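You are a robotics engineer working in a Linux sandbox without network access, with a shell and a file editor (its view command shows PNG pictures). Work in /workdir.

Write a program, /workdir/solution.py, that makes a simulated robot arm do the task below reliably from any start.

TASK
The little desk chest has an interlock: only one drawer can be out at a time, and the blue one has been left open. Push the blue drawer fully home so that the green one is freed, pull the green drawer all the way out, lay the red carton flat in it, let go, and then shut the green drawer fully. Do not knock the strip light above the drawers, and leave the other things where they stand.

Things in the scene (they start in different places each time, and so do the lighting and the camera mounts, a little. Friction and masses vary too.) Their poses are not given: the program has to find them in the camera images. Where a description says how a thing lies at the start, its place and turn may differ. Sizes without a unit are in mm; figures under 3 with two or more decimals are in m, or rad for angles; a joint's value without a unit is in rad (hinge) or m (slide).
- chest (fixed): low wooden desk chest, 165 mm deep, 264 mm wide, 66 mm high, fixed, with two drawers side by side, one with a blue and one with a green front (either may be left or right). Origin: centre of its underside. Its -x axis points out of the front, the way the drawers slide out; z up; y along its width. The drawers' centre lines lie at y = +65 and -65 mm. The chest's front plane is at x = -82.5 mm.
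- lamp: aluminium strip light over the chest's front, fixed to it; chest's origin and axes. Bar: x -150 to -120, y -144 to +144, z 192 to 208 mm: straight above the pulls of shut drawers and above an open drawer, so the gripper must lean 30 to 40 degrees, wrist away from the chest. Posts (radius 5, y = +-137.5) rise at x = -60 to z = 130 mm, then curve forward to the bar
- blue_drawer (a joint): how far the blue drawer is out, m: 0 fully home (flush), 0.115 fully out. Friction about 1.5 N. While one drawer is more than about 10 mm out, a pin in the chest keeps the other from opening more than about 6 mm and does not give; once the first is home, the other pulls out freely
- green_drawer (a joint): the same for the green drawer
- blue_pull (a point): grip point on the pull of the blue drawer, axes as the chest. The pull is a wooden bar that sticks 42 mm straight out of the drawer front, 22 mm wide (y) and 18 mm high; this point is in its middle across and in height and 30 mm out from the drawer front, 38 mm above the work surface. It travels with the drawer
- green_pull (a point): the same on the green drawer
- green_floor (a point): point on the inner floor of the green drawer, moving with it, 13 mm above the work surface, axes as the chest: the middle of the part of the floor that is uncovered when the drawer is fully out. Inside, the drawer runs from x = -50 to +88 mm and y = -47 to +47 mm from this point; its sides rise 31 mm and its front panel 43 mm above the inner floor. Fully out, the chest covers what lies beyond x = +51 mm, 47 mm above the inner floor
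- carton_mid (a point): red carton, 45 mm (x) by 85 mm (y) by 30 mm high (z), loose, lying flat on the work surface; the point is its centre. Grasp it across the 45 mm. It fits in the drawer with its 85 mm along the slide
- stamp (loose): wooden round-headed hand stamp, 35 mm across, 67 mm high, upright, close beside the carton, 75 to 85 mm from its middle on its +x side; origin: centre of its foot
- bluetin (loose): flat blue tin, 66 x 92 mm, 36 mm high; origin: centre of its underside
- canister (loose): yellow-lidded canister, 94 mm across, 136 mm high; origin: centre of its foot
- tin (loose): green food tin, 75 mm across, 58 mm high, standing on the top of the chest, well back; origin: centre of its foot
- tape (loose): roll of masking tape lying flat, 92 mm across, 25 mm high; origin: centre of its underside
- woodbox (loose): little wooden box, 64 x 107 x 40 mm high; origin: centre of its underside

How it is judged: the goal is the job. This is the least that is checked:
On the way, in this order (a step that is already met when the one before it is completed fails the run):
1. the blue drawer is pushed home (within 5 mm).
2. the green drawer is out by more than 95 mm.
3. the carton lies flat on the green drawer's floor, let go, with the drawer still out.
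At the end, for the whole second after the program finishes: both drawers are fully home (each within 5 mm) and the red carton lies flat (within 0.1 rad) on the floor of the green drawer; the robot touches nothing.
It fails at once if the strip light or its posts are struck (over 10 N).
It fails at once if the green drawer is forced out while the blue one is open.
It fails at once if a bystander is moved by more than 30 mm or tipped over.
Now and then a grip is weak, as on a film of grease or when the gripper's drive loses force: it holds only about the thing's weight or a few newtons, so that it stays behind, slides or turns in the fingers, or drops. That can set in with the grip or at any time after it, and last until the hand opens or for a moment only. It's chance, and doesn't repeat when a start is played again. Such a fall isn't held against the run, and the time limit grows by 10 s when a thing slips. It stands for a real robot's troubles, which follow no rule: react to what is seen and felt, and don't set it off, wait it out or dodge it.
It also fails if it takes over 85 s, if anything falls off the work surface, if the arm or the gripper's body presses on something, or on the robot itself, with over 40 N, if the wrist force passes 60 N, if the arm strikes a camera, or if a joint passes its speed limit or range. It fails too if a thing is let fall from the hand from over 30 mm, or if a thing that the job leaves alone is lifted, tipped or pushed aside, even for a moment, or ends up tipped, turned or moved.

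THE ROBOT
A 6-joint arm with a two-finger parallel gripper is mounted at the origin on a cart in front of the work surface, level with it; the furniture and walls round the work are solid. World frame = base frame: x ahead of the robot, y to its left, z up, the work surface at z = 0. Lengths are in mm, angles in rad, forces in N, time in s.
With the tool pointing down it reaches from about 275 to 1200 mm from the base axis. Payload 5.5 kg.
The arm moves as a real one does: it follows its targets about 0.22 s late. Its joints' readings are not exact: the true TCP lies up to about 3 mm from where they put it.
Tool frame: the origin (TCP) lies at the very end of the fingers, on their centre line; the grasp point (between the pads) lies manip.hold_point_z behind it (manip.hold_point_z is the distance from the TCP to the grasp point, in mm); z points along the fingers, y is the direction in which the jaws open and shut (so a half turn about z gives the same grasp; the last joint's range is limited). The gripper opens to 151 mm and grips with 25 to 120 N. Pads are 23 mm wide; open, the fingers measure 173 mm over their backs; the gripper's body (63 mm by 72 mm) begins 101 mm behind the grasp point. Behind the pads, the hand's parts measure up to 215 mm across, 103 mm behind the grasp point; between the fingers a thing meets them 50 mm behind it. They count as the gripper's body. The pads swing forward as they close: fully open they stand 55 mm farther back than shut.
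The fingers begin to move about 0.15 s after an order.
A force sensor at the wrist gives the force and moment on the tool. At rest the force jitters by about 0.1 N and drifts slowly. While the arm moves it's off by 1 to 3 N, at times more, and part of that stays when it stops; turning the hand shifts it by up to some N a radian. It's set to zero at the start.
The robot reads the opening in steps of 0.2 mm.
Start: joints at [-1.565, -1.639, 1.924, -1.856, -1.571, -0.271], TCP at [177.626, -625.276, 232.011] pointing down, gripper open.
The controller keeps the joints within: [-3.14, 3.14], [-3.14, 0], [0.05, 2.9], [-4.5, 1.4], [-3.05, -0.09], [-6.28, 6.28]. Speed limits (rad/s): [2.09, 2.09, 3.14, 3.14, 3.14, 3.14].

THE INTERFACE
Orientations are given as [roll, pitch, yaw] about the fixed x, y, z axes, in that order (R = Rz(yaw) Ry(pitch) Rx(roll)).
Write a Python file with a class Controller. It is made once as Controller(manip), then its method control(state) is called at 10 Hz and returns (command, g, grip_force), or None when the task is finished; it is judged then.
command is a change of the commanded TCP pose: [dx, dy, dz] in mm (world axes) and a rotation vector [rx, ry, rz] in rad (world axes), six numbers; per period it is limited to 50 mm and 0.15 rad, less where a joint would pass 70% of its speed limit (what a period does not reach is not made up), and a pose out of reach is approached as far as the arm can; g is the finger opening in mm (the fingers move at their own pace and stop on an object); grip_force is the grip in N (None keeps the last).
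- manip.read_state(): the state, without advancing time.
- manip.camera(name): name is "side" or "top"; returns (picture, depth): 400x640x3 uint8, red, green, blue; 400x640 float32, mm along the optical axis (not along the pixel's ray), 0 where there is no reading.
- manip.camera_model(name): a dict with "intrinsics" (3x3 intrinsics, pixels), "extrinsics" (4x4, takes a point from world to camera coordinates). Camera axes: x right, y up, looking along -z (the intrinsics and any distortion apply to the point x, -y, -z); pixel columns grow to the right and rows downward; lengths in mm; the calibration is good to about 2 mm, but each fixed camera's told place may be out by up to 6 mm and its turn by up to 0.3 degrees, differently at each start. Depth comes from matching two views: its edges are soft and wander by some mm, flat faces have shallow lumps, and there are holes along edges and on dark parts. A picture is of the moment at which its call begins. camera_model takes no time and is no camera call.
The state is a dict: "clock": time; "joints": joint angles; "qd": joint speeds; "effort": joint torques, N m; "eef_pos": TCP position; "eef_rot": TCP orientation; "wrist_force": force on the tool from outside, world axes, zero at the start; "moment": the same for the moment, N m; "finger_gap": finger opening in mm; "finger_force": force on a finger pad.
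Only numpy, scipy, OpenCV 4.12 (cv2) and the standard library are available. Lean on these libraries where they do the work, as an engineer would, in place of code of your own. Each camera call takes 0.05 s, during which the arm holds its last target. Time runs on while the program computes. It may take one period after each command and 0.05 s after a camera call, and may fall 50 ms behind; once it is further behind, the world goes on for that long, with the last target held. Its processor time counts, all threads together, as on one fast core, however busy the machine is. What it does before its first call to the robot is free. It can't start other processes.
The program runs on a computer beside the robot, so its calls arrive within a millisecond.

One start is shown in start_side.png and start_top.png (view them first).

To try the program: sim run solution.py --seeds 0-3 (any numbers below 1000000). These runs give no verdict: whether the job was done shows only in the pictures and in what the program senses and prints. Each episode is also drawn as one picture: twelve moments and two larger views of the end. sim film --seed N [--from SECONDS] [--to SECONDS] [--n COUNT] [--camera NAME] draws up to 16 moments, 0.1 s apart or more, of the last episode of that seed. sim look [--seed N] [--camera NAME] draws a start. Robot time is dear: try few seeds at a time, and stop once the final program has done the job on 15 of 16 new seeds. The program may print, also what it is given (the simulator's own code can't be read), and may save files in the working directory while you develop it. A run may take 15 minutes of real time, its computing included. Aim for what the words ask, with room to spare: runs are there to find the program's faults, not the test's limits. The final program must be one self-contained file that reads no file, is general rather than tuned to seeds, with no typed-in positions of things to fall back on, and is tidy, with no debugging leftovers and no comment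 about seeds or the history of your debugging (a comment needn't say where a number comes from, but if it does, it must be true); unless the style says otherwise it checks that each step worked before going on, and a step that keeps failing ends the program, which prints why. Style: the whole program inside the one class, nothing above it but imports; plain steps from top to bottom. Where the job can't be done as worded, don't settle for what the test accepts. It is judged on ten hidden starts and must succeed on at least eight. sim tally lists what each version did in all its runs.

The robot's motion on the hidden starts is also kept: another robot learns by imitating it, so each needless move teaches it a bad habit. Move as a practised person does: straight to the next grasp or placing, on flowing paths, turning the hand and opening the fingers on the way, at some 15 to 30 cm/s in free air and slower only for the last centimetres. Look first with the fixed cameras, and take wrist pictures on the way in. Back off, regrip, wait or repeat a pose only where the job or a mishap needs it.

View /workdir/start_side.png

View /workdir/start_top.png

```bash
cd /workdir; ls -la; sim --help; sim run --help; sim look --help; sim film --help; python3 -V; nproc
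```

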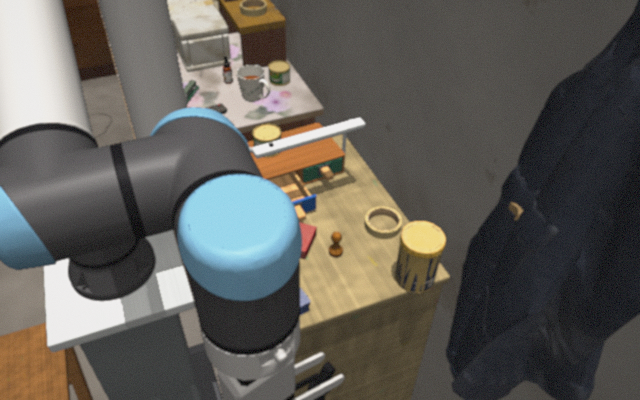

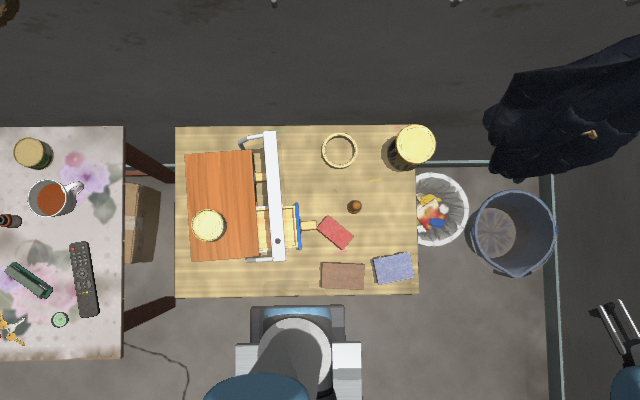

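```text
total 812
drwxr-xr-x  3 agent agent   4096 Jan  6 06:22 .
drwxr-xr-x 23 root  root    4096 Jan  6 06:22 ..
drwxr-xr-x  2 agent agent   4096 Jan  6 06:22 pics
-rw-r--r--  1 agent agent 442382 Jan  1  1970 start_side.png
-rw-r--r--  1 agent agent 369230 Jan  1  1970 start_top.png
usage: sim [-h] {run,look,film,tally} ...

positional arguments:
  {run,look,film,tally}

options:
  -h, --help            show this help message and exit
usage: sim run [-h] [--seeds SEEDS] [--film] program

positional arguments:
  program

options:
  -h, --help     show this help message and exit
  --seeds SEEDS
  --film
usage: sim look [-h] [--seed SEED] [--camera CAMERA]

options:
  -h, --help       show this help message and exit
  --seed SEED
  --camera CAMERA
usage: sim film [-h] [--seed SEED] [--from START] [--to STOP] [--n N]
                [--camera CAMERA]

options:
  -h, --help       show this help message and exit
  --seed SEED
  --from START
  --to STOP
  --n N
  --camera CAMERA
Python 3.13.15
4
```

```bash
cd /workdir; mkdir -p dev; cat > dev/cap.py <<'E'
import numpy as np, pickle, os, glob
class Controller:
    def __init__(s,m):
        s.m=m
    def control(s,st):
        m=s.m
        d={'st':st,'hz':m.hold_point_z}
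        for c in('top','side'):
            d[c]=[m.camera(c) for i in range(3)]; d[c+'m']=m.camera_model(c)
        n=len(glob.glob('/workdir/dev/cap*.pkl'))
        pickle.dump(d,open('/workdir/dev/cap%d.pkl'%n,'wb'))
        print(st,m.hold_point_z,d['topm'],d['sidem'],[a for a in dir(m) if a[0]!='_'])
        return None
E
sim run dev/cap.py --seeds 0-7; ls dev pics; python3 -c "import cv2,scipy,matplotlib"
```

```text
seed 0: ran (1.6 s)
  peaks (forces smoothed over 0.04 s; joint_speed as a share of its limit): {'wrist_N': 0.03, 'joint_speed': 0.0}
  printed:
    {'clock': 0.0, 'joints': array([-1.5650072 , -1.63870377,  1.92421366, -1.85629738, -1.57080092,
           -0.27101869]), 'qd': array([ 0.00017021, -0.00025258, -0.00097501, -0.00034871, -0.00094087,
           -0.00011715]), 'effort': array([ 6.26613119e-03, -3.99864555e+01, -4.72251230e+01, -4.54414789e+00,
           -1.28804409e-02,  2.96667813e-03]), 'eef_pos': array([ 177.62088065, -625.26827651,  232.00379587]), 'eef_rot': array([ 3.14159060e+00,  9.74253968e-06, -1.29398851e+00]), 'wrist_force': array([0., 0., 0.]), 'moment': array([-6.73817462e-05, -9.48082696e-04,  5.73505083e-04]), 'finger_force': 0.0, 'finger_gap': 150.72} 18.0 {'intrinsics': array([[537.84086501,   0.        , 308.6157499 ],
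           [  0.        , 537.84086501, 206.58972984],
           [  0.        ,   0.        ,   1.        ]]), 'extrinsics': array([[ 2.67792530e-03, -9.99995067e-01,  1.64142590e-03,
             5.50895557e-01],
           [ 9.96720106e-01,  2.80191032e-03,  8.08775580e-02,
            -5.02972525e+02],
           [-8.08817582e-02,  1.41945813e-03,  9.96722693e-01,
            -1.34374158e+03],
           [ 0.00000000e+00,  0.00000000e+00,  0.00000000e+00,
             1.00000000e+00]])} {'intrinsics': array([[534.0812481 ,   0.        , 314.96951939],
           [  0.        , 534.0812481 , 191.79854286],
           [  0.        ,   0.        ,   1.        ]]), 'extrinsics': array([[ 9.08954638e-01, -4.16486168e-01, -1.84590876e-02,
            -4.45354261e+02],
           [ 2.92438714e-01,  6.05421066e-01,  7.40233025e-01,
            -1.76824559e+02],
           [-2.97121295e-01, -6.78236393e-01,  6.72096965e-01,
            -1.23024564e+03],
           [ 0.00000000e+00,  0.00000000e+00,  0.00000000e+00,
             1.00000000e+00]])} ['Unreachable', 'camera', 'camera_model', 'hold_point_z', 'read_state']
seed 1: ran (1.6 s)
  peaks (forces smoothed over 0.04 s; joint_speed as a share of its limit): {'wrist_N': 0.03, 'joint_speed': 0.0}
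  printed:
    {'clock': 0.0, 'joints': array([-1.56499847, -1.63869578,  1.92420149, -1.85630607, -1.57079845,
           -0.27099561]), 'qd': array([-4.87624472e-04,  2.11154558e-04, -8.34702020e-04,  7.61713835e-06,
            8.89689209e-04,  7.12892984e-04]), 'effort': array([ 7.81428312e-03, -3.99958171e+01, -4.72215896e+01, -4.54308767e+00,
           -4.99140326e-03,  6.75922694e-03]), 'eef_pos': array([ 177.62738399, -625.27742237,  232.00795721]), 'eef_rot': array([ 3.14158953e+00, -3.30574552e-06, -1.29400286e+00]), 'wrist_force': array([0., 0., 0.]), 'moment': array([0.01098882, 0.00732546, 0.00414071]), 'finger_force': 0.0, 'finger_gap': 150.72} 18.0 {'intrinsics': array([[537.84086501,   0.        , 308.6157499 ],
           [  0.        , 537.84086501, 206.58972984],
           [  0.        ,   0.        ,   1.        ]]), 'extrinsics': array([[-1.92914901e-02, -9.99798974e-01,  5.46343338e-03,
            -6.76655087e+00],
           [ 9.98226228e-01, -1.89527389e-02,  5.64374938e-02,
            -4.69478259e+02],
           [-5.63226014e-02,  6.54250585e-03,  9.98391186e-01,
            -1.35117290e+03],
           [ 0.00000000e+00,  0.00000000e+00,  0.00000000e+00,
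             1.00000000e+00]])} {'intrinsics': array([[534.0812481 ,   0.        , 314.96951939],
           [  0.        , 534.0812481 , 191.79854286],
           [  0.        ,   0.        ,   1.        ]]), 'extrinsics': array([[ 9.16541633e-01, -3.99861158e-01, -7.90504985e-03,
            -4.54825555e+02],
           [ 2.83380980e-01,  6.35350238e-01,  7.18349007e-01,
            -1.52722501e+02],
           [-2.82217390e-01, -6.60636912e-01,  6.95637991e-01,
            -1.24576985e+03],
           [ 0.00000000e+00,  0.00000000e+00,  0.00000000e+00,
             1.00000000e+00]])} ['Unreachable', 'camera', 'camera_model', 'hold_point_z', 'read_state']
seed 2: ran (1.6 s)
  peaks (forces smoothed over 0.04 s; joint_speed as a share of its limit): {'wrist_N': 0.03, 'joint_speed': 0.0}
  printed:
    {'clock': 0.0, 'joints': array([-1.56498673, -1.63869548,  1.92420711, -1.85629819, -1.57080795,
           -0.27098861]), 'qd': array([-0.00060625, -0.00038278,  0.00058258,  0.00039044,  0.00042875,
           -0.00081664]), 'effort': array([ 6.29177794e-03, -4.00021102e+01, -4.72254020e+01, -4.54429021e+00,
           -1.22326451e-02, -5.03156611e-03]), 'eef_pos': array([ 177.63089625, -625.26908063,  232.00307738]), 'eef_rot': array([ 3.14158407e+00,  1.25150531e-05, -1.29399812e+00]), 'wrist_force': array([0., 0., 0.]), 'moment': array([-0.00016869,  0.00159644,  0.00120386]), 'finger_force': 0.0, 'finger_gap': 150.72} 18.0 {'intrinsics': array([[537.84086501,   0.        , 308.6157499 ],
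           [  0.        , 537.84086501, 206.58972984],
           [  0.        ,   0.        ,   1.        ]]), 'extrinsics': array([[-2.93829832e-02, -9.99554810e-01, -5.17893925e-03,
             4.05900213e+00],
           [ 9.96513063e-01, -2.96975644e-02,  7.79728748e-02,
            -4.87296163e+02],
           [-7.80919640e-02, -2.86980495e-03,  9.96942029e-01,
            -1.37057551e+03],
           [ 0.00000000e+00,  0.00000000e+00,  0.00000000e+00,
             1.00000000e+00]])} {'intrinsics': array([[534.0812481 ,   0.        , 314.96951939],
           [  0.        , 534.0812481 , 191.79854286],
           [  0.        ,   0.        ,   1.        ]]), 'extrinsics': array([[ 9.16234461e-01, -4.00419963e-01, -1.33516537e-02,
            -4.56743902e+02],
           [ 2.75362263e-01,  6.05172908e-01,  7.46954735e-01,
            -2.01744422e+02],
           [-2.91015528e-01, -6.88062210e-01,  6.64740820e-01,
            -1.23839075e+03],
           [ 0.00000000e+00,  0.00000000e+00,  0.00000000e+00,
             1.00000000e+00]])} ['Unreachable', 'camera', 'camera_model', 'hold_point_z', 'read_state']
seed 3: ran (1.6 s)
  peaks (forces smoothed over 0.04 s; joint_speed as a share of its limit): {'wrist_N': 0.03, 'joint_speed': 0.0}
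  printed:
    {'clock': 0.0, 'joints': array([-1.56499519, -1.63869705,  1.92419839, -1.85629919, -1.57078671,
           -0.27100021]), 'qd': array([-7.62916299e-04,  5.18763999e-04,  8.17440527e-05,  5.79799857e-04,
           -3.35595942e-04, -5.93239653e-04]), 'effort': array([ 3.16541503e-04, -4.00126830e+01, -4.72270104e+01, -4.53628078e+00,
           -8.86375362e-03, -9.12785613e-04]), 'eef_pos': array([ 177.63412455, -625.27573647,  232.01000042]), 'eef_rot': array([-3.14158379e+00, -4.03530853e-06, -1.29399498e+00]), 'wrist_force': array([0., 0., 0.]), 'moment': array([-0.00865089,  0.00135497,  0.00659479]), 'finger_force': 0.0, 'finger_gap': 150.72} 18.0 {'intrinsics': array([[537.84086501,   0.        , 308.6157499 ],
           [  0.        , 537.84086501, 206.58972984],
           [  0.        ,   0.        ,   1.        ]]), 'extrinsics': array([[-1.25029604e-02, -9.99916210e-01, -3.35401445e-03,
            -5.15378711e+00],
           [ 9.97867360e-01, -1.26921119e-02,  6.40284509e-02,
            -4.82879194e+02],
           [-6.40656555e-02, -2.54631636e-03,  9.97942437e-01,
            -1.37123882e+03],
           [ 0.00000000e+00,  0.00000000e+00,  0.00000000e+00,
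             1.00000000e+00]])} {'intrinsics': array([[534.0812481 ,   0.        , 314.96951939],
           [  0.        , 534.0812481 , 191.79854286],
           [  0.        ,   0.        ,   1.        ]]), 'extrinsics': array([[ 9.21745746e-01, -3.87099167e-01,  2.32167053e-02,
            -4.60231325e+02],
           [ 2.45457375e-01,  6.28728272e-01,  7.37869525e-01,
            -1.58410387e+02],
           [-3.00225678e-01, -6.74429384e-01,  6.74543956e-01,
            -1.24073427e+03],
           [ 0.00000000e+00,  0.00000000e+00,  0.00000000e+00,
             1.00000000e+00]])} ['Unreachable', 'camera', 'camera_model', 'hold_point_z', 'read_state']
seed 4: ran (1.6 s)
  peaks (forces smoothed over 0.04 s; joint_speed as a share of its limit): {'wrist_N': 0.03, 'joint_speed': 0.0}
  printed:
    {'clock': 0.0, 'joints': array([-1.56499641, -1.63869541,  1.92420464, -1.85629219, -1.57079663,
           -0.2710008 ]), 'qd': array([-0.00040945,  0.00026873, -0.00029294, -0.00037742, -0.00058674,
            0.00010914]), 'effort': array([ 5.04673504e-03, -4.00076494e+01, -4.72270423e+01, -4.54145909e+00,
           -1.86172824e-02, -3.79569659e-03]), 'eef_pos': array([ 177.62935511, -625.26975956,  232.00395941]), 'eef_rot': array([-3.14158937e+00,  1.29645169e-05, -1.29399561e+00]), 'wrist_force': array([0., 0., 0.]), 'moment': array([ 0.0015346 , -0.00287021,  0.01343119]), 'finger_force': 0.0, 'finger_gap': 150.72} 18.0 {'intrinsics': array([[537.84086501,   0.        , 308.6157499 ],
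           [  0.        , 537.84086501, 206.58972984],
           [  0.        ,   0.        ,   1.        ]]), 'extrinsics': array([[-3.28910529e-02, -9.99441504e-01,  5.90407553e-03,
            -3.73373032e+00],
           [ 9.96012270e-01, -3.22868872e-02,  8.31691927e-02,
            -5.07427042e+02],
           [-8.29321189e-02,  8.61605398e-03,  9.96517951e-01,
            -1.33455263e+03],
           [ 0.00000000e+00,  0.00000000e+00,  0.00000000e+00,
             1.00000000e+00]])} {'intrinsics': array([[534.0812481 ,   0.        , 314.96951939],
           [  0.        , 534.0812481 , 191.79854286],
           [  0.        ,   0.        ,   1.        ]]), 'extrinsics': array([[ 9.16151358e-01, -4.00544639e-01,  1.51881722e-02,
            -4.67304567e+02],
           [ 2.62069519e-01,  6.27232448e-01,  7.33415996e-01,
            -1.70765125e+02],
           [-3.03292360e-01, -6.67939704e-01,  6.79610400e-01,
            -1.23738569e+03],
           [ 0.00000000e+00,  0.00000000e+00,  0.00000000e+00,
             1.00000000e+00]])} ['Unreachable', 'camera', 'camera_model', 'hold_point_z', 'read_state']
seed 5: ran (1.6 s)
  peaks (forces smoothed over 0.04 s; joint_speed as a share of its limit): {'wrist_N': 0.03, 'joint_speed': 0.0}
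  printed:
    {'clock': 0.0, 'joints': array([-1.56499453, -1.63870466,  1.92420237, -1.85631249, -1.57079498,
           -0.27101177]), 'qd': array([-4.69926734e-05,  1.04743001e-03, -4.86141428e-04, -8.01849077e-04,
            1.45518871e-04, -1.32105298e-04]), 'effort': array([ 5.75290050e-03, -4.00207340e+01, -4.72341930e+01, -4.53816859e+00,
           -2.05333954e-02,  3.43473290e-03]), 'eef_pos': array([ 177.6312468 , -625.27833751,  232.01370584]), 'eef_rot': array([ 3.14158902e+00, -1.81421298e-05, -1.29398277e+00]), 'wrist_force': array([0., 0., 0.]), 'moment': array([-0.01292605, -0.00454623, -0.00110277]), 'finger_force': 0.0, 'finger_gap': 150.72} 18.0 {'intrinsics': array([[537.84086501,   0.        , 308.6157499 ],
           [  0.        , 537.84086501, 206.58972984],
           [  0.        ,   0.        ,   1.        ]]), 'extrinsics': array([[-1.98472103e-02, -9.99800687e-01,  2.16217143e-03,
            -4.13769197e+00],
           [ 9.95840371e-01, -1.95761494e-02,  8.89872460e-02,
            -4.92425081e+02],
           [-8.89271826e-02,  3.91932618e-03,  9.96030419e-01,
            -1.36372311e+03],
           [ 0.00000000e+00,  0.00000000e+00,  0.00000000e+00,
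             1.00000000e+00]])} {'intrinsics': array([[534.0812481 ,   0.        , 314.96951939],
           [  0.        , 534.0812481 , 191.79854286],
           [  0.        ,   0.        ,   1.        ]]), 'extrinsics': array([[ 9.26128689e-01, -3.76887312e-01, -1.55436448e-02,
            -4.41787677e+02],
           [ 2.62928874e-01,  6.15453635e-01,  7.43024381e-01,
            -1.78682434e+02],
           [-2.70470069e-01, -6.92223069e-01,  6.69083825e-01,
            -1.24453656e+03],
           [ 0.00000000e+00,  0.00000000e+00,  0.00000000e+00,
             1.00000000e+00]])} ['Unreachable', 'camera', 'camera_model', 'hold_point_z', 'read_state']
seed 6: ran (1.6 s)
  peaks (forces smoothed over 0.04 s; joint_speed as a share of its limit): {'wrist_N': 0.03, 'joint_speed': 0.0}
  printed:
    {'clock': 0.0, 'joints': array([-1.56500798, -1.63870609,  1.92420206, -1.85630293, -1.57081085,
           -0.27099011]), 'qd': array([-8.19749050e-04,  8.63634003e-04,  4.77194116e-05, -4.52527964e-04,
           -4.52430151e-04,  1.80107194e-04]), 'effort': array([ 2.82676779e-03, -4.00084029e+01, -4.72258743e+01, -4.53476880e+00,
           -5.40020891e-03,  3.30335587e-03]), 'eef_pos': array([ 177.61647143, -625.27704376,  232.01366634]), 'eef_rot': array([ 3.14157582e+00, -6.36411601e-06, -1.29401787e+00]), 'wrist_force': array([0., 0., 0.]), 'moment': array([ 0.00159878, -0.00865032,  0.00596471]), 'finger_force': 0.0, 'finger_gap': 150.72} 18.0 {'intrinsics': array([[537.84086501,   0.        , 308.6157499 ],
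           [  0.        , 537.84086501, 206.58972984],
           [  0.        ,   0.        ,   1.        ]]), 'extrinsics': array([[ 2.38628586e-02, -9.99711263e-01, -2.82023119e-03,
            -3.21822932e+01],
           [ 9.96870682e-01,  2.35822063e-02,  7.54501402e-02,
            -4.80842424e+02],
           [-7.53618477e-02, -4.61186182e-03,  9.97145587e-01,
            -1.37076019e+03],
           [ 0.00000000e+00,  0.00000000e+00,  0.00000000e+00,
             1.00000000e+00]])} {'intrinsics': array([[534.0812481 ,   0.        , 314.96951939],
           [  0.        , 534.0812481 , 191.79854286],
           [  0.        ,   0.        ,   1.        ]]), 'extrinsics': array([[ 9.20573543e-01, -3.90531461e-01,  5.43421407e-03,
            -4.50135847e+02],
           [ 2.58790432e-01,  6.20332106e-01,  7.40415823e-01,
            -1.75855752e+02],
           [-2.92526690e-01, -6.80200894e-01,  6.72127130e-01,
            -1.25137327e+03],
           [ 0.00000000e+00,  0.00000000e+00,  0.00000000e+00,
             1.00000000e+00]])} ['Unreachable', 'camera', 'camera_model', 'hold_point_z', 'read_state']
seed 7: ran (1.6 s)
  peaks (forces smoothed over 0.04 s; joint_speed as a share of its limit): {'wrist_N': 0.03, 'joint_speed': 0.0}
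  printed:
    {'clock': 0.0, 'joints': array([-1.56500478, -1.63869511,  1.9242002 , -1.85631584, -1.57079656,
           -0.27100894]), 'qd': array([-6.84826912e-04,  7.93960288e-05,  2.79007504e-05,  1.32880218e-04,
            6.41130732e-04, -6.67029835e-04]), 'effort': array([ 4.86135899e-03, -4.00003538e+01, -4.72316609e+01, -4.52796036e+00,
           -1.77029514e-02, -9.81733401e-03]), 'eef_pos': array([ 177.62421989, -625.2832077 ,  232.00957911]), 'eef_rot': array([ 3.14158856e+00, -1.38394936e-05, -1.29399584e+00]), 'wrist_force': array([0., 0., 0.]), 'moment': array([ 0.01019375, -0.00355311, -0.00941193]), 'finger_force': 0.0, 'finger_gap': 150.72} 18.0 {'intrinsics': array([[537.84086501,   0.        , 308.6157499 ],
           [  0.        , 537.84086501, 206.58972984],
           [  0.        ,   0.        ,   1.        ]]), 'extrinsics': array([[-1.57881705e-02, -9.99528167e-01,  2.63472295e-02,
            -2.78371534e+01],
           [ 9.97901851e-01, -1.40967726e-02,  6.31915875e-02,
            -4.79592495e+02],
           [-6.27903608e-02,  2.72896286e-02,  9.97653571e-01,
            -1.34436825e+03],
           [ 0.00000000e+00,  0.00000000e+00,  0.00000000e+00,
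             1.00000000e+00]])} {'intrinsics': array([[534.0812481 ,   0.        , 314.96951939],
           [  0.        , 534.0812481 , 191.79854286],
           [  0.        ,   0.        ,   1.        ]]), 'extrinsics': array([[ 9.25750391e-01, -3.77781317e-01,  1.63551313e-02,
            -4.53364135e+02],
           [ 2.37681486e-01,  6.14986882e-01,  7.51863449e-01,
            -1.58569384e+02],
           [-2.94098155e-01, -6.92150570e-01,  6.59115971e-01,
            -1.23974372e+03],
           [ 0.00000000e+00,  0.00000000e+00,  0.00000000e+00,
             1.00000000e+00]])} ['Unreachable', 'camera', 'camera_model', 'hold_point_z', 'read_state']
8 run
dev:
cap.py
cap0.pkl
cap1.pkl
cap2.pkl
cap3.pkl
cap4.pkl
cap5.pkl
cap6.pkl
cap7.pkl

pics:
Traceback (most recent call last):
  File "<string>", line 1, in <module>
    import cv2,scipy,matplotlib
ModuleNotFoundError: No module named 'matplotlib'
```

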